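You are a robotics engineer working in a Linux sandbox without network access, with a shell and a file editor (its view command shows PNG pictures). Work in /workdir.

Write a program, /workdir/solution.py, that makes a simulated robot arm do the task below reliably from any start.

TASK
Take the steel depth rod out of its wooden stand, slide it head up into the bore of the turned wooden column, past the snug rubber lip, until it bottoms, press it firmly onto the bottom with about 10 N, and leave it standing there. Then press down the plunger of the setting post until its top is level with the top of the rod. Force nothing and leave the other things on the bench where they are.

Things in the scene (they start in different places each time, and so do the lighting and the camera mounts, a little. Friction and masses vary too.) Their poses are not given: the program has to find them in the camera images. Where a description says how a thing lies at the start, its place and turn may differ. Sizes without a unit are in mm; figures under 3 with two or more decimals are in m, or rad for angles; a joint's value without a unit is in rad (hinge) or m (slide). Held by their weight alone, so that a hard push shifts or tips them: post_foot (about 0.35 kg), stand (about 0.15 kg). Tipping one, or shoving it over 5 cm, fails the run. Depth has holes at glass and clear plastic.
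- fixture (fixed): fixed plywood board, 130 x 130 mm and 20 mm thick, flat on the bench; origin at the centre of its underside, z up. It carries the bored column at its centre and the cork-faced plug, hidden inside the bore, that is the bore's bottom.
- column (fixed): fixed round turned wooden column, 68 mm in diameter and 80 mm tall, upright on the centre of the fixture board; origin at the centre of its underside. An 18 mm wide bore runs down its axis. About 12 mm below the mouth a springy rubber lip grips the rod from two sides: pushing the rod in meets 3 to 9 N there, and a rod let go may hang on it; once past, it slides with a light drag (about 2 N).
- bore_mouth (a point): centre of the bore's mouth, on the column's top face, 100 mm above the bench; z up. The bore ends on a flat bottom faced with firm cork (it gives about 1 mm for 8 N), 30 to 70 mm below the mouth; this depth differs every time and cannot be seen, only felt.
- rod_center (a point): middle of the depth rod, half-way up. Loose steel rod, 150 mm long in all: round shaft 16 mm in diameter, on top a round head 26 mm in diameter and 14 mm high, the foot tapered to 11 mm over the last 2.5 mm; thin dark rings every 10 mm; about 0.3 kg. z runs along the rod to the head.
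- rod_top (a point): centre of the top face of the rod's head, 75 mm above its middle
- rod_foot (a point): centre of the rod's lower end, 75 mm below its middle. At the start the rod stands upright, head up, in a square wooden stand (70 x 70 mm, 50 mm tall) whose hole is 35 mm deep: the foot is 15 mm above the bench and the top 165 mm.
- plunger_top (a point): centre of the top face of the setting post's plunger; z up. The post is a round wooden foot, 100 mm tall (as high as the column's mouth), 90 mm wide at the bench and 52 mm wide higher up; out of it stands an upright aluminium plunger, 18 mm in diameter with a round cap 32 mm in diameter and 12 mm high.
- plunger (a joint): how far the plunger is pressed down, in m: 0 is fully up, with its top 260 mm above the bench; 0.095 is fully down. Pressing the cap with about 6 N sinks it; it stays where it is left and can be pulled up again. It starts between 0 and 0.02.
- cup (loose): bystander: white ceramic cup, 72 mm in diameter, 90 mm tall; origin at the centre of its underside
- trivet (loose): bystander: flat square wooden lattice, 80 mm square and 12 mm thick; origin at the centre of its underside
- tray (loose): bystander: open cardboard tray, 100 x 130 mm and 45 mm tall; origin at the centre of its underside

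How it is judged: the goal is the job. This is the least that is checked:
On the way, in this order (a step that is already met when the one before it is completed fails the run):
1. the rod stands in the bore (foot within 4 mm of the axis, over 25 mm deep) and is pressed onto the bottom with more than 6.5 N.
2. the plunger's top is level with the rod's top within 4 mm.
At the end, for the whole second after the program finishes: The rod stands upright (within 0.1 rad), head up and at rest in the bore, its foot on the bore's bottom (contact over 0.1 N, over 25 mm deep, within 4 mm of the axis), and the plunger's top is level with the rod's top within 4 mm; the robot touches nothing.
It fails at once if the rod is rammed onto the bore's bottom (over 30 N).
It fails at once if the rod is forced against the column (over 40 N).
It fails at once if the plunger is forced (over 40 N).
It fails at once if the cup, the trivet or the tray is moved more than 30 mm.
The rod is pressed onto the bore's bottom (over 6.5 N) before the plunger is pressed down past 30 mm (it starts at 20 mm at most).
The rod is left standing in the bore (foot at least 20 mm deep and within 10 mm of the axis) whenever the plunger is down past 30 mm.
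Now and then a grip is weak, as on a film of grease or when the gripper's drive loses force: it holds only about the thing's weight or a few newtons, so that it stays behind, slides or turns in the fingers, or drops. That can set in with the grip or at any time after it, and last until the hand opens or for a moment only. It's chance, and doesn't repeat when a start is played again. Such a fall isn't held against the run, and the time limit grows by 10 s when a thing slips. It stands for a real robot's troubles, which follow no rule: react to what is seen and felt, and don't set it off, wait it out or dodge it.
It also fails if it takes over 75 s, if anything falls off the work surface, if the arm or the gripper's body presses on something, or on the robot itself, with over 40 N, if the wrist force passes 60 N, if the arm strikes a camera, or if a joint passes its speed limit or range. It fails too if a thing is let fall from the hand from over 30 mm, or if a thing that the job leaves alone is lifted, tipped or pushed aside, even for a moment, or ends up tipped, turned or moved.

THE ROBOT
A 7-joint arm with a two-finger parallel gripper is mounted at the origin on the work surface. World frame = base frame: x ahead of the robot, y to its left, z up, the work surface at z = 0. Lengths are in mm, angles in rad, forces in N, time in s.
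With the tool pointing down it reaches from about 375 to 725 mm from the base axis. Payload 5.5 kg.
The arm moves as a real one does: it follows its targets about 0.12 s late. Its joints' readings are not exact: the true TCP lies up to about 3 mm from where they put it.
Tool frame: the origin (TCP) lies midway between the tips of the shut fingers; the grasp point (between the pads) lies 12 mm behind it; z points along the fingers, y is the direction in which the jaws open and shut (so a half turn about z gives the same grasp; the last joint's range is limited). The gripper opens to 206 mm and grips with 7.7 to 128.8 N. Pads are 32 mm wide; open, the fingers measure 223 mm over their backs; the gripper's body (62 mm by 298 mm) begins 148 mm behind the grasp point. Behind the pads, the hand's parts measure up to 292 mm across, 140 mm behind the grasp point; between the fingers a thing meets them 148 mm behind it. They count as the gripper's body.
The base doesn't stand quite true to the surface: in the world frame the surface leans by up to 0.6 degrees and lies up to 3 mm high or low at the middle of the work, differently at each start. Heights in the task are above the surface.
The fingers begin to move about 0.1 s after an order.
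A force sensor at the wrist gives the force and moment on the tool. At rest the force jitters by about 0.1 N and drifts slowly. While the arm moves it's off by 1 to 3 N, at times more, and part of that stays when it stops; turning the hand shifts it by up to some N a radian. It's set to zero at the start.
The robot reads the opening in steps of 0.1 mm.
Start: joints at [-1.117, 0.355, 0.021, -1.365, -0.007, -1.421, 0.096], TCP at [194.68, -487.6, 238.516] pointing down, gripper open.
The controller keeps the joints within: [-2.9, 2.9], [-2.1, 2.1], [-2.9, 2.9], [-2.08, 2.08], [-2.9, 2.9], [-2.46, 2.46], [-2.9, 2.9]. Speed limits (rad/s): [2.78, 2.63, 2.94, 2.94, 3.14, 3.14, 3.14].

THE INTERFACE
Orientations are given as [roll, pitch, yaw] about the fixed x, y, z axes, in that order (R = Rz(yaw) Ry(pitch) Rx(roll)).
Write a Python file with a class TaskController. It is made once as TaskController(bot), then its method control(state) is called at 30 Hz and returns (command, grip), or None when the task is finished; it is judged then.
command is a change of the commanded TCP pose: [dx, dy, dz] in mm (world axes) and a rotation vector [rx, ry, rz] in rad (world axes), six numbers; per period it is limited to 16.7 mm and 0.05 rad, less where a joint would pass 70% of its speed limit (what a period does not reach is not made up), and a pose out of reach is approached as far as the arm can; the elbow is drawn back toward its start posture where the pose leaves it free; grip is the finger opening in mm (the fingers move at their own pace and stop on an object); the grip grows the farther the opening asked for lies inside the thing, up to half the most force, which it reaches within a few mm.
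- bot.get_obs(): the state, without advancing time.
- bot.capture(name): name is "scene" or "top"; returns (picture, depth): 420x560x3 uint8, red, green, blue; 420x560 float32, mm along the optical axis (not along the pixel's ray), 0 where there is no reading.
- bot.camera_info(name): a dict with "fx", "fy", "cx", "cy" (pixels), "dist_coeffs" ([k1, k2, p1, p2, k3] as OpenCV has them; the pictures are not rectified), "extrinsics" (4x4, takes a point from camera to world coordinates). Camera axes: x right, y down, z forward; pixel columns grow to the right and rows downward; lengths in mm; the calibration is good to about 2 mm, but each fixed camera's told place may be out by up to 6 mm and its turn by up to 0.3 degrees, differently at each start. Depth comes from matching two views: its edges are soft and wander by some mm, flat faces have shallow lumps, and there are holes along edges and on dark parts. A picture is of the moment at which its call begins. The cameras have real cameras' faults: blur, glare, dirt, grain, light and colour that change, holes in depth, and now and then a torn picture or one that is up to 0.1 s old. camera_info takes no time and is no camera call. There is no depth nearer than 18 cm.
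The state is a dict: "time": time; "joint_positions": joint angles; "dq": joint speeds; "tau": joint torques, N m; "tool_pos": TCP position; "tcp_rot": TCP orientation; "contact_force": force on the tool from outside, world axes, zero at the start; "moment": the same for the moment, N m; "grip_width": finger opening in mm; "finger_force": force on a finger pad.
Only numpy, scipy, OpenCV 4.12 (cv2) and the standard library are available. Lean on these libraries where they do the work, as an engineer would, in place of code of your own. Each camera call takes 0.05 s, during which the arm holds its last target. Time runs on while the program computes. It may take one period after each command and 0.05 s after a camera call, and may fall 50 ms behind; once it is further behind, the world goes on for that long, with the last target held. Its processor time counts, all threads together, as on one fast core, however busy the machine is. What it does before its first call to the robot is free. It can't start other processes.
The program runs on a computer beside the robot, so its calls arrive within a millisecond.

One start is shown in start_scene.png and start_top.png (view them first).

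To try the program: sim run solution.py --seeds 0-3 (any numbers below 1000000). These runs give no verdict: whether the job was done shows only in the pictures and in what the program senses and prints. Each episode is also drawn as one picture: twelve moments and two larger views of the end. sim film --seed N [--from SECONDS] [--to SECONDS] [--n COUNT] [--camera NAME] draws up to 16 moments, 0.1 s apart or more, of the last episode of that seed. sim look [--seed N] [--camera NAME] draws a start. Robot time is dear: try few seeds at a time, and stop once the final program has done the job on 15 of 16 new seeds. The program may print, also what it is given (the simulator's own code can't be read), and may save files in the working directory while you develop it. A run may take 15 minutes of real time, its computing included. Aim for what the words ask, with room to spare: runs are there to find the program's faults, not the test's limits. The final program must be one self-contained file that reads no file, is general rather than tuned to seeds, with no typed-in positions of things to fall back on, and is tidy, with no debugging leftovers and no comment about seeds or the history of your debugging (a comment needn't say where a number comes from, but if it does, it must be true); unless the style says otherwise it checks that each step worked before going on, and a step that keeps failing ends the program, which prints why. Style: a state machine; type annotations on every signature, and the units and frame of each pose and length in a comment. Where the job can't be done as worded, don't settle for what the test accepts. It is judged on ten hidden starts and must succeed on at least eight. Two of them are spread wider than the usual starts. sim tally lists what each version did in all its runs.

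View /workdir/start_scene.png

View /workdir/start_top.png

```bash
cd /workdir; ls -la; sim --help; sim run --help; nproc; python3 -V
```

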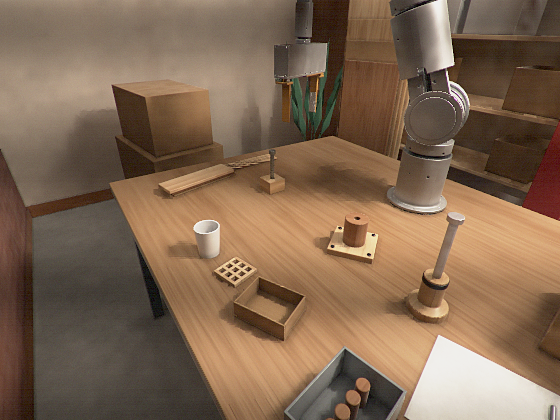

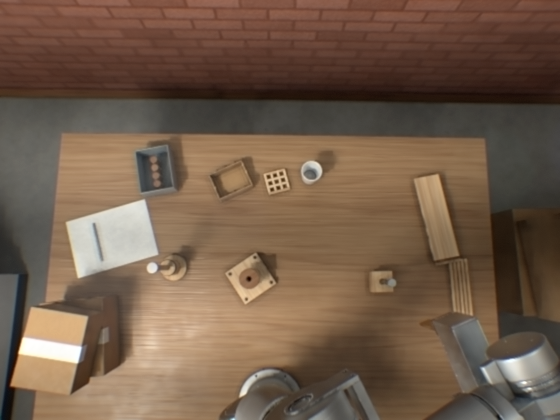

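```text
total 652
drwxr-xr-x  3 agent agent   4096 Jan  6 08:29 .
drwxr-xr-x 23 root  root    4096 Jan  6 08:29 ..
drwxr-xr-x  2 agent agent   4096 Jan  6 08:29 pics
-rw-r--r--  1 agent agent 406170 Jan  1  1970 start_scene.png
-rw-r--r--  1 agent agent 244899 Jan  1  1970 start_top.png
usage: sim [-h] {run,look,film,tally} ...

positional arguments:
  {run,look,film,tally}

options:
  -h, --help            show this help message and exit
usage: sim run [-h] [--seeds SEEDS] [--film] program

positional arguments:
  program

options:
  -h, --help     show this help message and exit
  --seeds SEEDS
  --film
4
Python 3.13.15
```

```bash
cd /workdir; mkdir -p data; cat > grab.py <<'E'
import numpy as np, pickle, time, glob
class TaskController:
    def __init__(s,bot): s.bot=bot
    def control(s,st):
        d={'st':st}
        for n in ('scene','top'):
            d[n]=[s.bot.capture(n) for _ in range(5)]
            d[n+'_i']=s.bot.camera_info(n)
        k=len(glob.glob('/workdir/data/g*.pkl'))
        pickle.dump(d,open('/workdir/data/g_%d.pkl'%time.time_ns(),'wb'))
        print(st, d['scene_i'], d['top_i'])
        return None
E
sim run grab.py --seeds 0-5; ls data pics; sim look --help; sim film --help; sim tally
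```

```text
seed 0: ran (1.8 s)
  peaks (forces smoothed over 0.04 s; joint_speed as a share of its limit): {'wrist_N': 0.04, 'joint_speed': 0.0}
  printed:
    {'time': 0.0, 'joint_positions': array([-1.11650157,  0.35517071,  0.02126475, -1.36593147, -0.00733308,
           -1.42151174,  0.09550715]), 'dq': array([-0.00164284, -0.00074297, -0.00148749, -0.00030853,  0.00072861,
            0.00314193,  0.00021103]), 'tau': array([-2.80856710e-01, -6.35194405e+01, -3.57276588e+00,  2.88946932e+01,
           -2.13311639e+00,  6.06199377e-02,  5.51277354e-02]), 'tool_pos': array([ 194.5536789 , -487.20862675,  238.10255891]), 'tcp_rot': array([-3.14153942e+00,  9.52838159e-04, -1.19097318e+00]), 'contact_force': array([0., 0., 0.]), 'moment': array([-0.00301075, -0.00194746, -0.00452864]), 'finger_force': 0.0, 'grip_width': 205.653} {'fx': 320.55625000000003, 'fy': 320.6525, 'cx': 281.67, 'cy': 203.83875, 'dist_coeffs': array([-0.0326 ,  0.03686, -0.00016, -0.00024, -0.01284]), 'extrinsics': array([[-8.02151057e-01,  2.96802854e-01, -5.18132944e-01,
             1.04323207e+03],
           [ 5.96996505e-01,  4.16360611e-01, -6.85739757e-01,
             5.69040541e+02],
           [ 1.22006322e-02, -8.59390428e-01, -5.11174371e-01,
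             5.85526391e+02],
           [ 0.00000000e+00,  0.00000000e+00,  0.00000000e+00,
             1.00000000e+00]])} {'fx': 384.58, 'fy': 384.58, 'cx': 279.5, 'cy': 209.5, 'dist_coeffs': array([-0.05,  0.06,  0.  ,  0.  ,  0.  ]), 'extrinsics': array([[-7.32985985e-03, -9.91456158e-01,  1.30234248e-01,
             4.65194923e+02],
           [-9.99965543e-01,  7.77489850e-03,  2.90909433e-03,
            -2.12008123e+01],
           [-3.89679755e-03, -1.30208437e-01, -9.91478985e-01,
             1.38460735e+03],
           [ 0.00000000e+00,  0.00000000e+00,  0.00000000e+00,
             1.00000000e+00]])}
seed 1: ran (1.8 s)
  peaks (forces smoothed over 0.04 s; joint_speed as a share of its limit): {'wrist_N': 0.04, 'joint_speed': 0.0}
  printed:
    {'time': 0.0, 'joint_positions': array([-1.11650419,  0.35517523,  0.02125378, -1.36593526, -0.00733385,
           -1.42149947,  0.09549808]), 'dq': array([-1.45601171e-03, -9.02771521e-05,  1.90729143e-03,  1.51680597e-03,
            1.01120285e-03,  1.36353570e-03,  8.10003372e-04]), 'tau': array([ 3.99435389e-01, -7.29581785e+01, -3.25167559e+00,  2.89426495e+01,
           -2.00980969e+00,  7.15628498e-02,  5.41253795e-02]), 'tool_pos': array([ 194.54785054, -487.21351004,  238.09939903]), 'tcp_rot': array([-3.14154350e+00,  9.48544055e-04, -1.19097689e+00]), 'contact_force': array([0., 0., 0.]), 'moment': array([ 0.00446891, -0.01022465,  0.00302507]), 'finger_force': 0.0, 'grip_width': 205.653} {'fx': 320.55625000000003, 'fy': 320.6525, 'cx': 281.67, 'cy': 203.83875, 'dist_coeffs': array([-0.0326 ,  0.03686, -0.00016, -0.00024, -0.01284]), 'extrinsics': array([[-7.83926469e-01,  2.92037917e-01, -5.47880594e-01,
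             1.05038164e+03],
           [ 6.20719113e-01,  3.87036543e-01, -6.81843455e-01,
             5.51171498e+02],
           [ 1.29256686e-02, -8.74595089e-01, -4.84681707e-01,
             5.37340807e+02],
           [ 0.00000000e+00,  0.00000000e+00,  0.00000000e+00,
             1.00000000e+00]])} {'fx': 384.58, 'fy': 384.58, 'cx': 279.5, 'cy': 209.5, 'dist_coeffs': array([-0.05,  0.06,  0.  ,  0.  ,  0.  ]), 'extrinsics': array([[-2.00346160e-02, -9.91243624e-01,  1.30517019e-01,
             4.59076803e+02],
           [-9.99794447e-01,  2.02692620e-02,  4.69508951e-04,
            -2.15194857e+00],
           [-3.11088141e-03, -1.30480784e-01, -9.91445958e-01,
             1.40426158e+03],
           [ 0.00000000e+00,  0.00000000e+00,  0.00000000e+00,
             1.00000000e+00]])}
seed 2: ran (1.8 s)
  peaks (forces smoothed over 0.04 s; joint_speed as a share of its limit): {'wrist_N': 0.1, 'joint_speed': 0.0}
  printed:
    {'time': 0.0, 'joint_positions': array([-1.11648937,  0.35517492,  0.02126239, -1.36592593, -0.00733603,
           -1.4214963 ,  0.09550123]), 'dq': array([ 0.00105139,  0.0005968 ,  0.00117919, -0.00175096,  0.00079717,
            0.00095942,  0.00033721]), 'tau': array([-4.39444664e-01, -6.34822567e+01, -3.70269612e+00,  3.79514528e+01,
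           -2.13317858e+00,  7.04842906e-02, -9.63531653e-03]), 'tool_pos': array([ 194.56162174, -487.21584551,  238.10265109]), 'tcp_rot': array([-3.14154146e+00,  9.35803632e-04, -1.19095689e+00]), 'contact_force': array([0., 0., 0.]), 'moment': array([ 0.00112548,  0.00587169, -0.00319794]), 'finger_force': 0.0, 'grip_width': 205.653} {'fx': 320.55625000000003, 'fy': 320.6525, 'cx': 281.67, 'cy': 203.83875, 'dist_coeffs': array([-0.0326 ,  0.03686, -0.00016, -0.00024, -0.01284]), 'extrinsics': array([[-7.98203467e-01,  3.12725465e-01, -5.14853385e-01,
             1.06143559e+03],
           [ 6.02057235e-01,  3.85837553e-01, -6.99039676e-01,
             5.74510030e+02],
           [-1.99577379e-02, -8.67947099e-01, -4.96255501e-01,
             5.69707781e+02],
           [ 0.00000000e+00,  0.00000000e+00,  0.00000000e+00,
             1.00000000e+00]])} {'fx': 384.58, 'fy': 384.58, 'cx': 279.5, 'cy': 209.5, 'dist_coeffs': array([-0.05,  0.06,  0.  ,  0.  ,  0.  ]), 'extrinsics': array([[ 1.44692849e-02, -9.90524982e-01,  1.36568297e-01,
             4.56401666e+02],
           [-9.99730159e-01, -1.68136607e-02, -1.60283939e-02,
             4.26520926e+00],
           [ 1.81727376e-02, -1.36299526e-01, -9.90500980e-01,
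             1.40756291e+03],
           [ 0.00000000e+00,  0.00000000e+00,  0.00000000e+00,
             1.00000000e+00]])}
seed 3: ran (1.8 s)
  peaks (forces smoothed over 0.04 s; joint_speed as a share of its limit): {'wrist_N': 0.04, 'joint_speed': 0.0}
  printed:
    {'time': 0.0, 'joint_positions': array([-1.11649126,  0.35517677,  0.02126171, -1.36593065, -0.0073241 ,
           -1.42150025,  0.09550247]), 'dq': array([ 2.31377700e-04,  8.22293494e-04, -9.98794449e-05, -7.96186184e-04,
           -6.76558854e-05, -1.30158777e-03,  3.95287505e-04]), 'tau': array([-6.07084509e-01, -6.40581775e+01, -3.91447470e+00,  2.87605185e+01,
           -2.16982143e+00,  5.03280396e-02,  6.68861998e-02]), 'tool_pos': array([ 194.56316993, -487.20964423,  238.09926103]), 'tcp_rot': array([-3.14153092e+00,  9.47389795e-04, -1.19096239e+00]), 'contact_force': array([0., 0., 0.]), 'moment': array([-0.00297425, -0.00413475, -0.00632275]), 'finger_force': 0.0, 'grip_width': 205.653} {'fx': 320.55625000000003, 'fy': 320.6525, 'cx': 281.67, 'cy': 203.83875, 'dist_coeffs': array([-0.0326 ,  0.03686, -0.00016, -0.00024, -0.01284]), 'extrinsics': array([[-7.94666430e-01,  3.15669933e-01, -5.18514955e-01,
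             1.05602038e+03],
           [ 6.06900208e-01,  3.94393513e-01, -6.90018764e-01,
             5.61371527e+02],
           [-1.33192423e-02, -8.63021582e-01, -5.04991433e-01,
             5.70427477e+02],
           [ 0.00000000e+00,  0.00000000e+00,  0.00000000e+00,
             1.00000000e+00]])} {'fx': 384.58, 'fy': 384.58, 'cx': 279.5, 'cy': 209.5, 'dist_coeffs': array([-0.05,  0.06,  0.  ,  0.  ,  0.  ]), 'extrinsics': array([[ 2.33832850e-02, -9.92934889e-01,  1.16333692e-01,
             4.57939199e+02],
           [-9.99682570e-01, -2.21316237e-02,  1.20395143e-02,
            -6.81588311e+00],
           [-9.37980026e-03, -1.16578287e-01, -9.93137212e-01,
             1.40538201e+03],
           [ 0.00000000e+00,  0.00000000e+00,  0.00000000e+00,
             1.00000000e+00]])}
seed 4: ran (1.8 s)
  peaks (forces smoothed over 0.04 s; joint_speed as a share of its limit): {'wrist_N': 0.07, 'joint_speed': 0.0}
  printed:
    {'time': 0.0, 'joint_positions': array([-1.11650219,  0.35517657,  0.02125645, -1.36592782, -0.00733264,
           -1.42150159,  0.09549314]), 'dq': array([-4.79731662e-04, -7.23944363e-04, -7.11558242e-04,  3.83299083e-04,
            6.00722086e-04, -2.33730146e-04,  7.03054004e-05]), 'tau': array([ 3.45096083e-01, -6.39037960e+01, -3.40369128e+00,  2.88587431e+01,
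           -2.08591635e+00,  1.19731537e-01, -2.44093450e-02]), 'tool_pos': array([ 194.55197772, -487.21503014,  238.10118176]), 'tcp_rot': array([-3.14154098e+00,  9.44758764e-04, -1.19096768e+00]), 'contact_force': array([0., 0., 0.]), 'moment': array([ 0.01174398, -0.00843501,  0.01261169]), 'finger_force': 0.0, 'grip_width': 205.653} {'fx': 320.55625000000003, 'fy': 320.6525, 'cx': 281.67, 'cy': 203.83875, 'dist_coeffs': array([-0.0326 ,  0.03686, -0.00016, -0.00024, -0.01284]), 'extrinsics': array([[-7.80372794e-01,  2.99128459e-01, -5.49127005e-01,
             1.06256150e+03],
           [ 6.25305748e-01,  3.68634770e-01, -6.87823471e-01,
             5.89089924e+02],
           [-3.32026788e-03, -8.80130996e-01, -4.74719291e-01,
             5.65737941e+02],
           [ 0.00000000e+00,  0.00000000e+00,  0.00000000e+00,
             1.00000000e+00]])} {'fx': 384.58, 'fy': 384.58, 'cx': 279.5, 'cy': 209.5, 'dist_coeffs': array([-0.05,  0.06,  0.  ,  0.  ,  0.  ]), 'extrinsics': array([[ 1.18638807e-02, -9.90765404e-01,  1.35067250e-01,
             4.56782838e+02],
           [-9.99865777e-01, -1.02280053e-02,  1.27990648e-02,
            -1.35392598e+01],
           [-1.12994021e-02, -1.35200967e-01, -9.90753765e-01,
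             1.41039480e+03],
           [ 0.00000000e+00,  0.00000000e+00,  0.00000000e+00,
             1.00000000e+00]])}
seed 5: ran (1.8 s)
  peaks (forces smoothed over 0.04 s; joint_speed as a share of its limit): {'wrist_N': 0.06, 'joint_speed': 0.0}
  printed:
    {'time': 0.0, 'joint_positions': array([-1.11649349,  0.35516929,  0.0212591 , -1.36593992, -0.00732957,
           -1.42150862,  0.09549136]), 'dq': array([-0.00081361, -0.00156318,  0.00029456,  0.00081602,  0.00029591,
           -0.0033416 , -0.00090499]), 'tau': array([ -0.36994577, -63.34837852,  -3.58467829,  28.84186711,
            -2.16686191,   0.07225377,   0.07968141]), 'tool_pos': array([ 194.55479282, -487.20439926,  238.10030304]), 'tcp_rot': array([-3.14153831e+00,  9.56907475e-04, -1.19095508e+00]), 'contact_force': array([0., 0., 0.]), 'moment': array([-0.0009925 ,  0.00265661,  0.00425857]), 'finger_force': 0.0, 'grip_width': 205.653} {'fx': 320.55625000000003, 'fy': 320.6525, 'cx': 281.67, 'cy': 203.83875, 'dist_coeffs': array([-0.0326 ,  0.03686, -0.00016, -0.00024, -0.01284]), 'extrinsics': array([[-8.15697324e-01,  2.66208180e-01, -5.13586488e-01,
             1.04956346e+03],
           [ 5.77859950e-01,  4.16031339e-01, -7.02136598e-01,
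             5.55210567e+02],
           [ 2.67535679e-02, -8.69512007e-01, -4.93186696e-01,
             5.69479481e+02],
           [ 0.00000000e+00,  0.00000000e+00,  0.00000000e+00,
             1.00000000e+00]])} {'fx': 384.58, 'fy': 384.58, 'cx': 279.5, 'cy': 209.5, 'dist_coeffs': array([-0.05,  0.06,  0.  ,  0.  ,  0.  ]), 'extrinsics': array([[-1.61304930e-02, -9.91894573e-01,  1.26035562e-01,
             4.57660533e+02],
           [-9.99844803e-01,  1.51084092e-02, -9.06125645e-03,
            -3.05455617e+00],
           [ 7.08361427e-03, -1.26162164e-01, -9.91984340e-01,
             1.39332304e+03],
           [ 0.00000000e+00,  0.00000000e+00,  0.00000000e+00,
             1.00000000e+00]])}
6 run
data:
g_1799224230445230700.pkl
g_1799224230682294086.pkl
g_1799224230703513830.pkl
g_1799224230772443731.pkl
g_1799224237616310735.pkl
g_1799224238584375336.pkl

pics:
usage: sim look [-h] [--seed SEED] [--camera CAMERA]

options:
  -h, --help       show this help message and exit
  --seed SEED
  --camera CAMERA
usage: sim film [-h] [--seed SEED] [--from START] [--to STOP] [--n N]
                [--camera CAMERA]

options:
  -h, --help       show this help message and exit
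  --seed SEED
  --from START
  --to STOP
  --n N
  --camera CAMERA
version 1, grab.py: 6 runs, on seeds 0-5; peak wrist force 0 N, highest fall 0 mm, largest shift of a thing to be left alone 0 mm
The program as it stands hasn't run.
```

```bash
cd /workdir; cat > lib.py <<'E'
import numpy as np, cv2, pickle, glob
def cloud(dep,i):
    K=np.array([[i['fx'],0,i['cx']],[0,i['fy'],i['cy']],[0,0,1]])
    u,v=np.meshgrid(np.arange(560.),np.arange(420.))
    n=cv2.undistortPoints(np.stack([u,v],-1).reshape(-1,1,2),K,np.array(i['dist_coeffs'])).reshape(420,560,2)
    P=np.dstack([n,np.ones((420,560))])*dep[...,None]
    E=i['extrinsics']; W=P@E[:3,:3].T+E[:3,3]; W[dep<=0]=np.nan
    return W
def load(): return [pickle.load(open(f,'rb')) for f in sorted(glob.glob('data/g*.pkl'))]
E
cat > v1.py <<'E'
from lib import *
D=load()
for n in('scene','top'):
    rows=[]
    for d in D:
        im=d[n][0][0][...,::-1]
        W=cloud(d[n][0][1],d[n+'_i'])
        h=cv2.applyColorMap(np.clip(np.nan_to_num(W[...,2]+20)/300*255,0,255).astype(np.uint8),cv2.COLORMAP_TURBO); h[np.isnan(W[...,2])]=0
        rows.append(np.vstack([im,h]))
    cv2.imwrite(f'pics/{n}.png',np.vstack([np.hstack(rows[:3]),np.hstack(rows[3:6])]))
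E
python3 v1.py
```

View /workdir/pics/scene.png

View /workdir/pics/top.png

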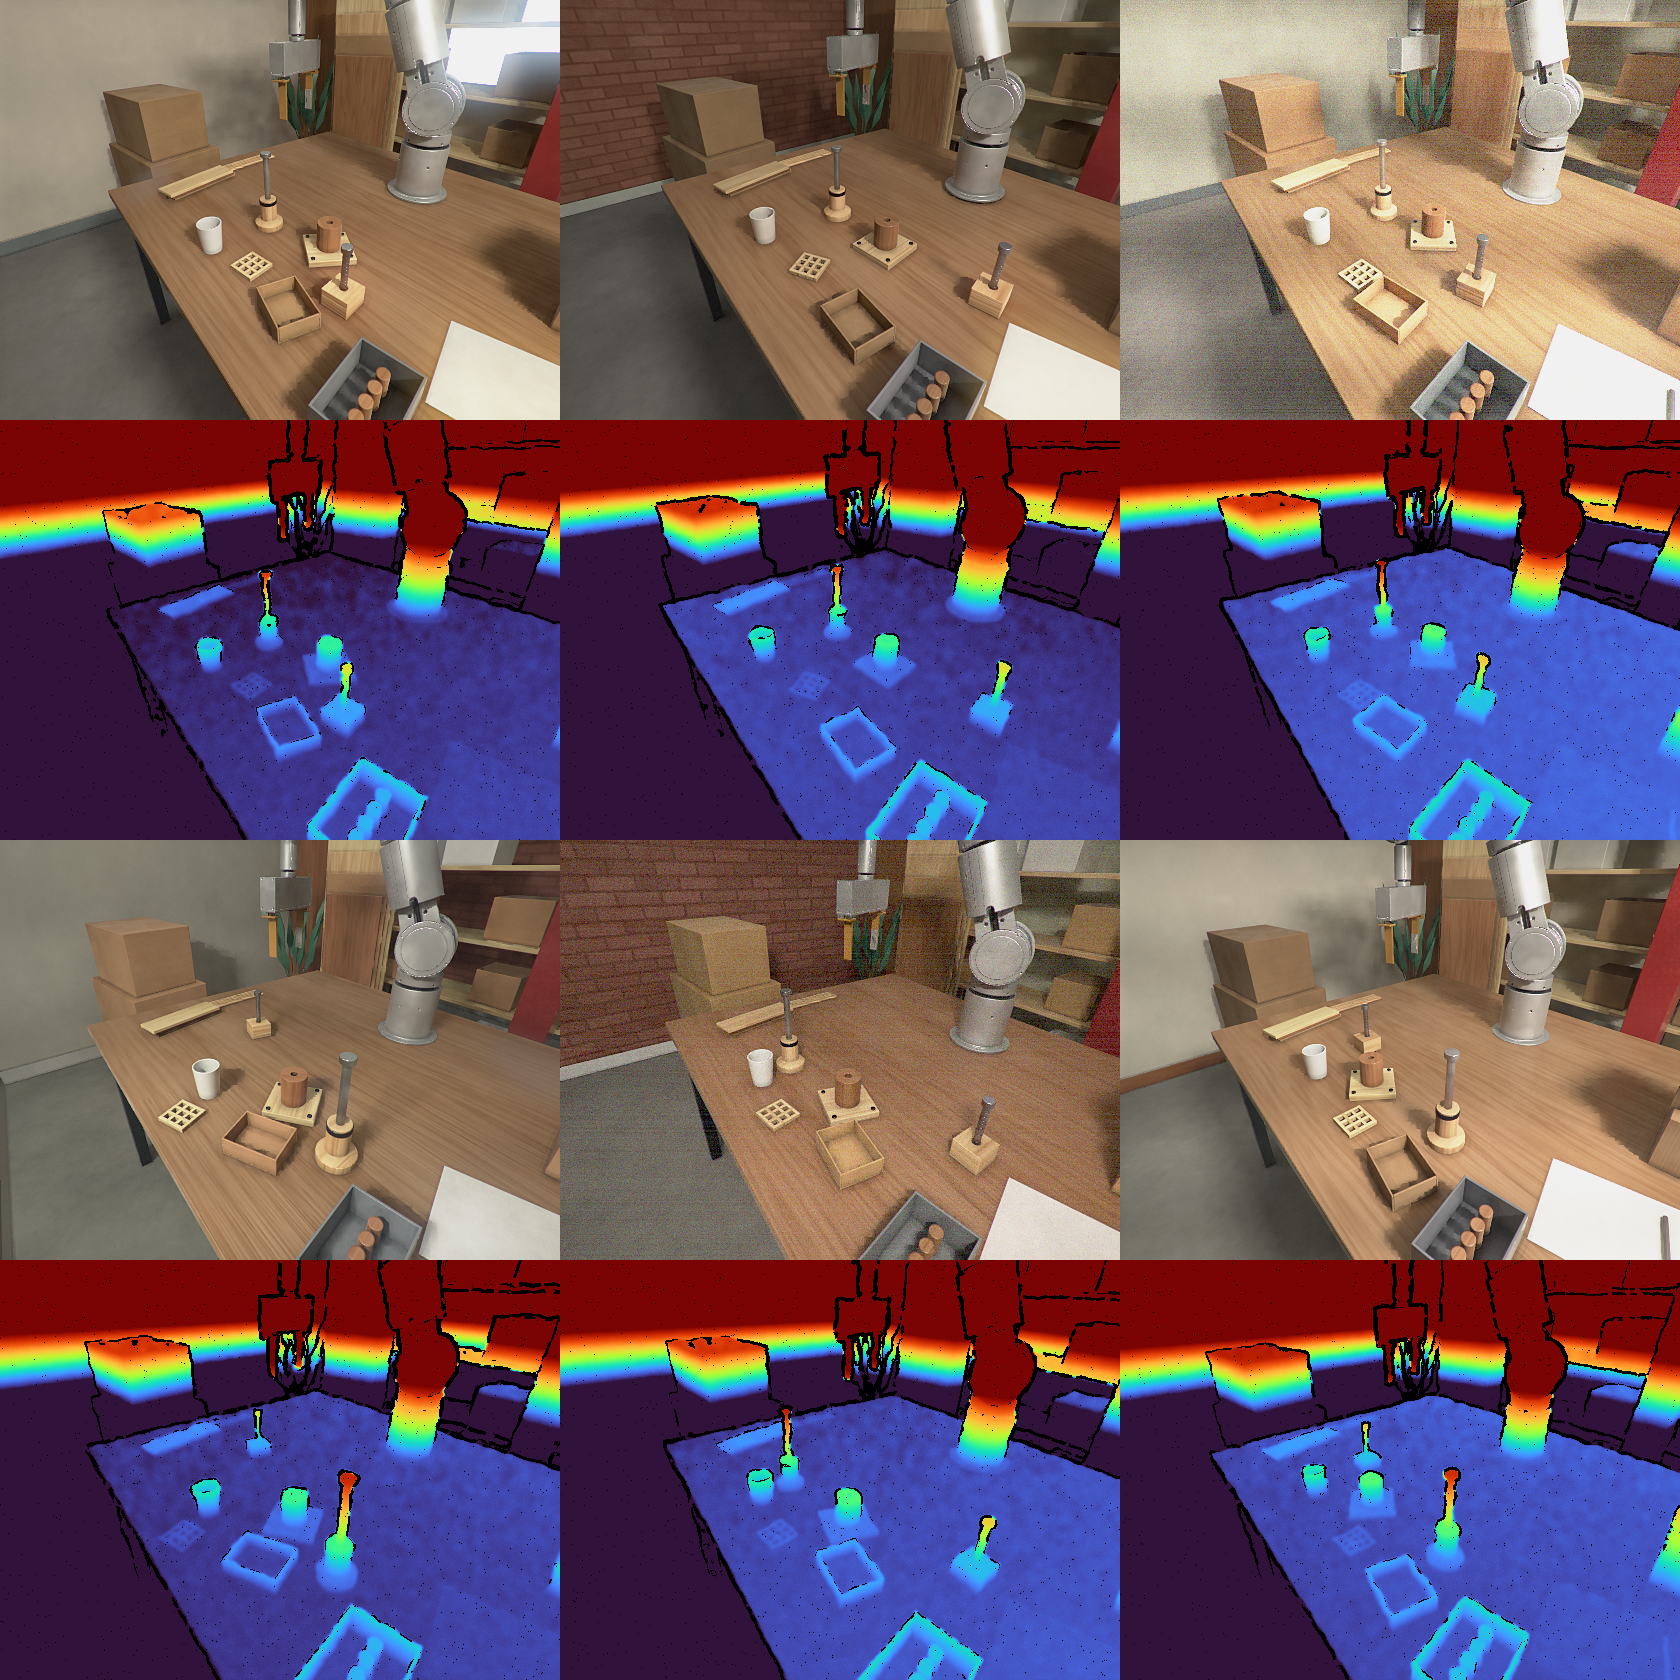

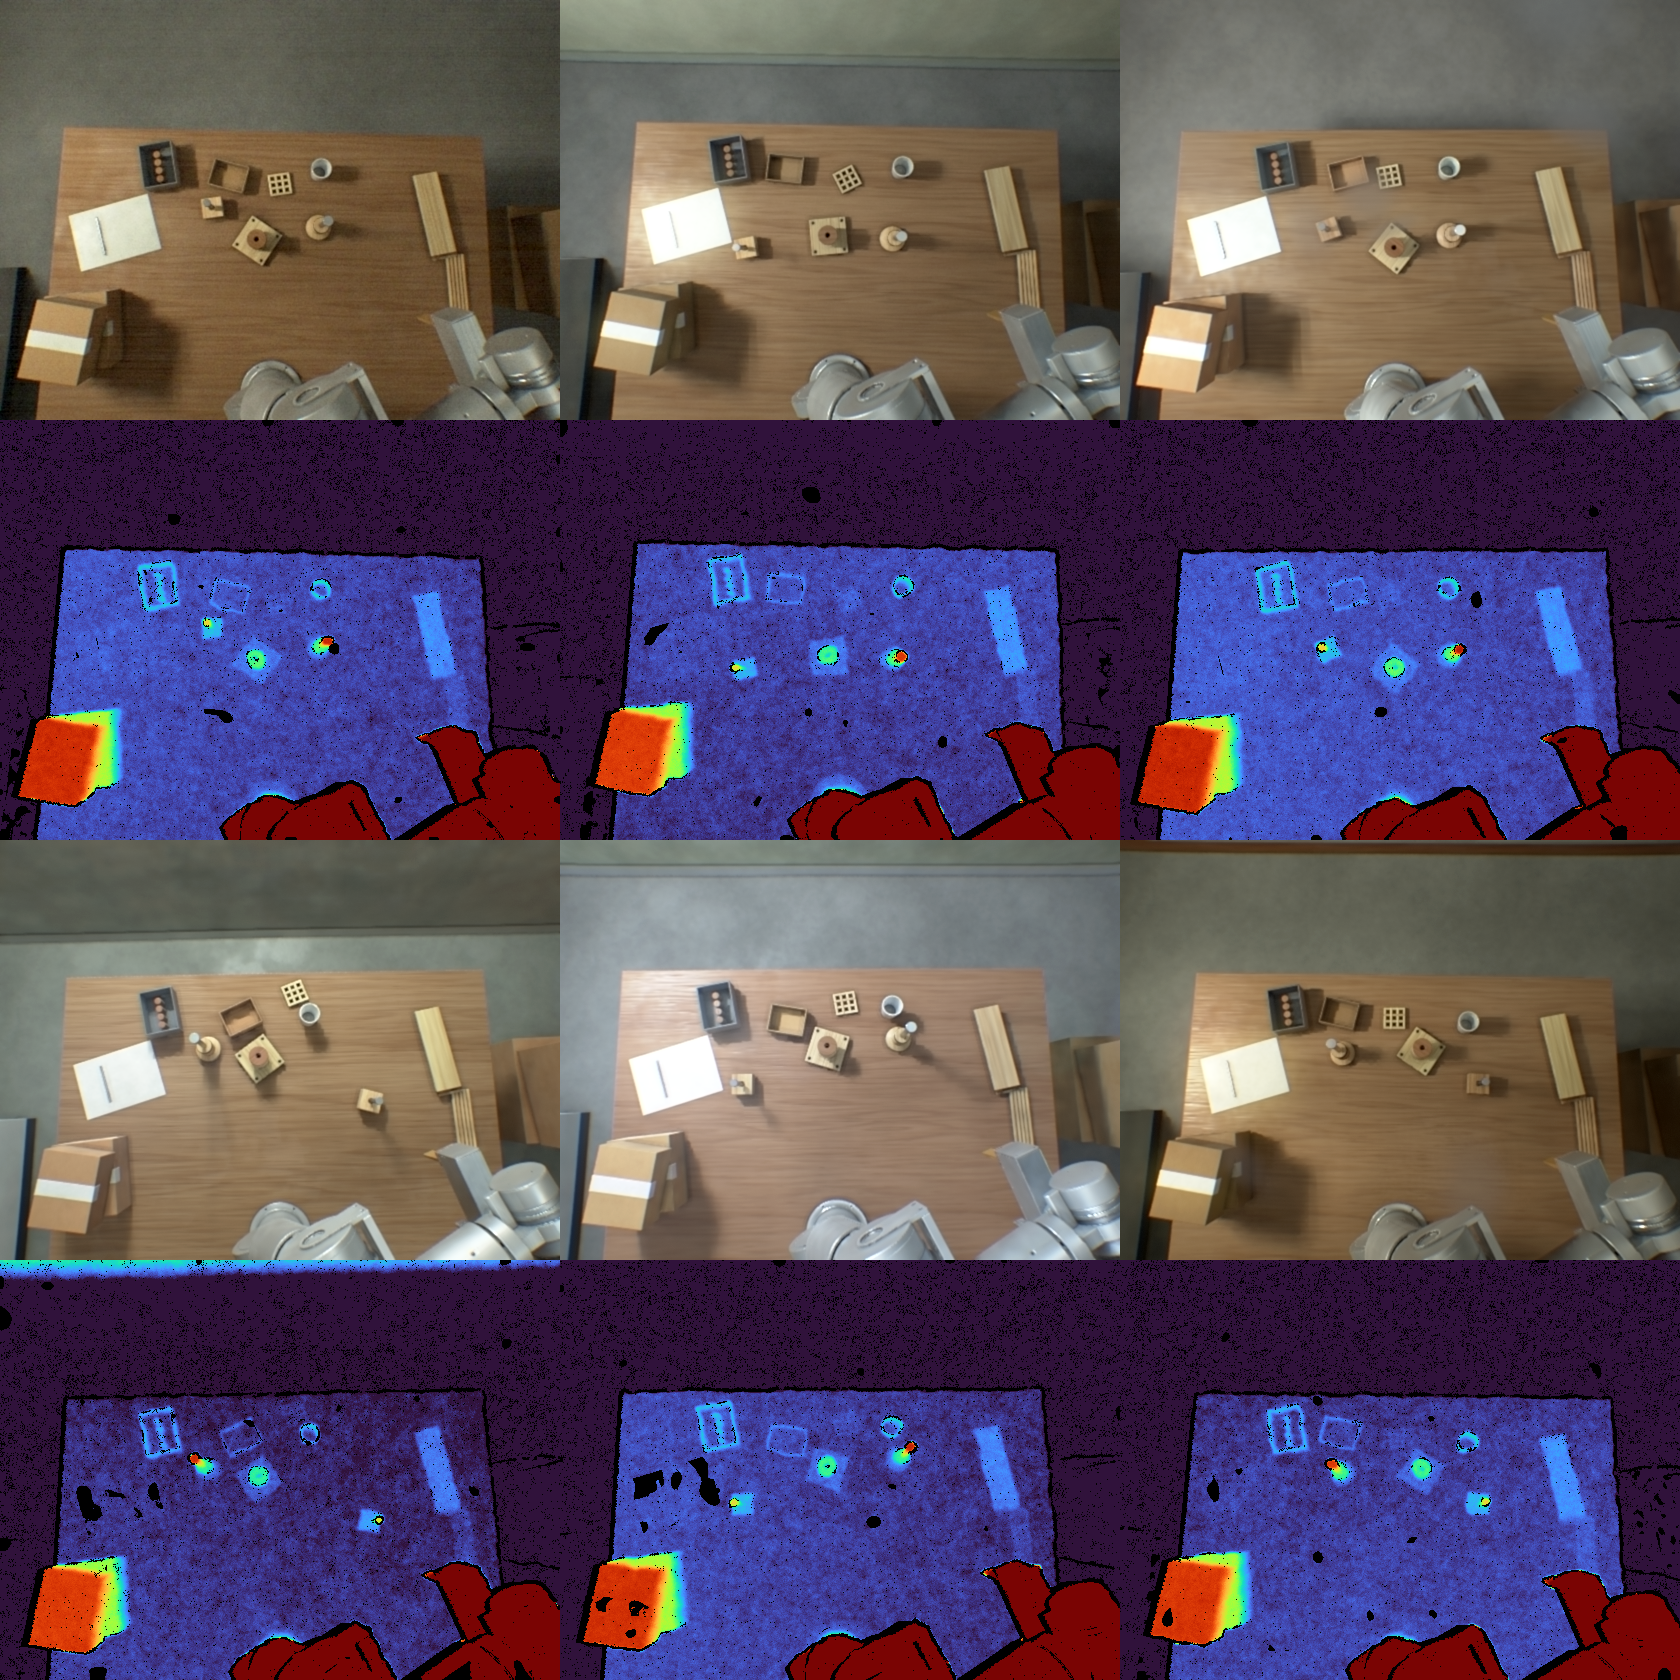

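```bash
cd /workdir; cat > v2.py <<'E'
from lib import *
D=load()
rows=[]
for d in D:
    for n in ('scene','top'):
        dep=np.stack([c[1] for c in d[n]]); dep=np.where(dep>0,dep,np.nan)
        W=cloud(d[n][0][1],d[n+'_i'])
        m=(W[...,0]>150)&(W[...,0]<800)&(abs(W[...,1])<450)&(abs(W[...,2])<25)
        P=W[m]; A=np.c_[P[:,0]-550,P[:,1],np.ones(len(P))]; k=np.ones(len(P),bool)
        for it in range(5):
            c=np.linalg.lstsq(A[k],P[k,2],rcond=None)[0]; r=P[:,2]-A@c; k=abs(r)<2.5*r[k].std()
        print(n,np.degrees(c[:2]).round(2),c[2].round(1),r[k].std().round(2),'temporal',np.nanmedian(np.nanstd(dep[:,m],0)).round(2))
for j,d in enumerate(D[:4]):
    a=np.mean([c[0] for c in d['scene']],0).astype(np.uint8)[130:340,190:470,::-1]
    b=np.mean([c[0] for c in d['top']],0).astype(np.uint8)[170:290,160:400,::-1]
    rows.append(np.hstack([cv2.resize(a,(700,525),interpolation=cv2.INTER_CUBIC),cv2.resize(b,(1050,525),interpolation=cv2.INTER_CUBIC)]))
cv2.imwrite('pics/z.png',np.vstack(rows))
E
python3 v2.py 2>&1 | grep -v Warn
```

View /workdir/pics/z.png

```text
scene [0.23 0.74] -8.9 1.96 temporal 1.56
top [0.34 0.44] 2.8 4.27 temporal 3.35
scene [0.77 0.16] -2.0 1.91 temporal 1.53
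top [ 0.65 -0.01] 0.7 4.32 temporal 3.37
scene [-0.14  0.57] 8.7 1.88 temporal 1.53
top [-0.   0.4] 5.1 4.18 temporal 3.25
scene [-0.34  0.18] -2.5 1.82 temporal 1.48
top [-0.45  0.35] -10.0 4.27 temporal 3.38
scene [-0.05  0.42] 3.5 1.86 temporal 1.51
top [0.06 0.55] -1.9 4.34 temporal 3.34
scene [-0.33 -0.01] 5.7 1.9 temporal 1.58
top [-0.33 -0.11] -2.3 4.34 temporal 3.38
```

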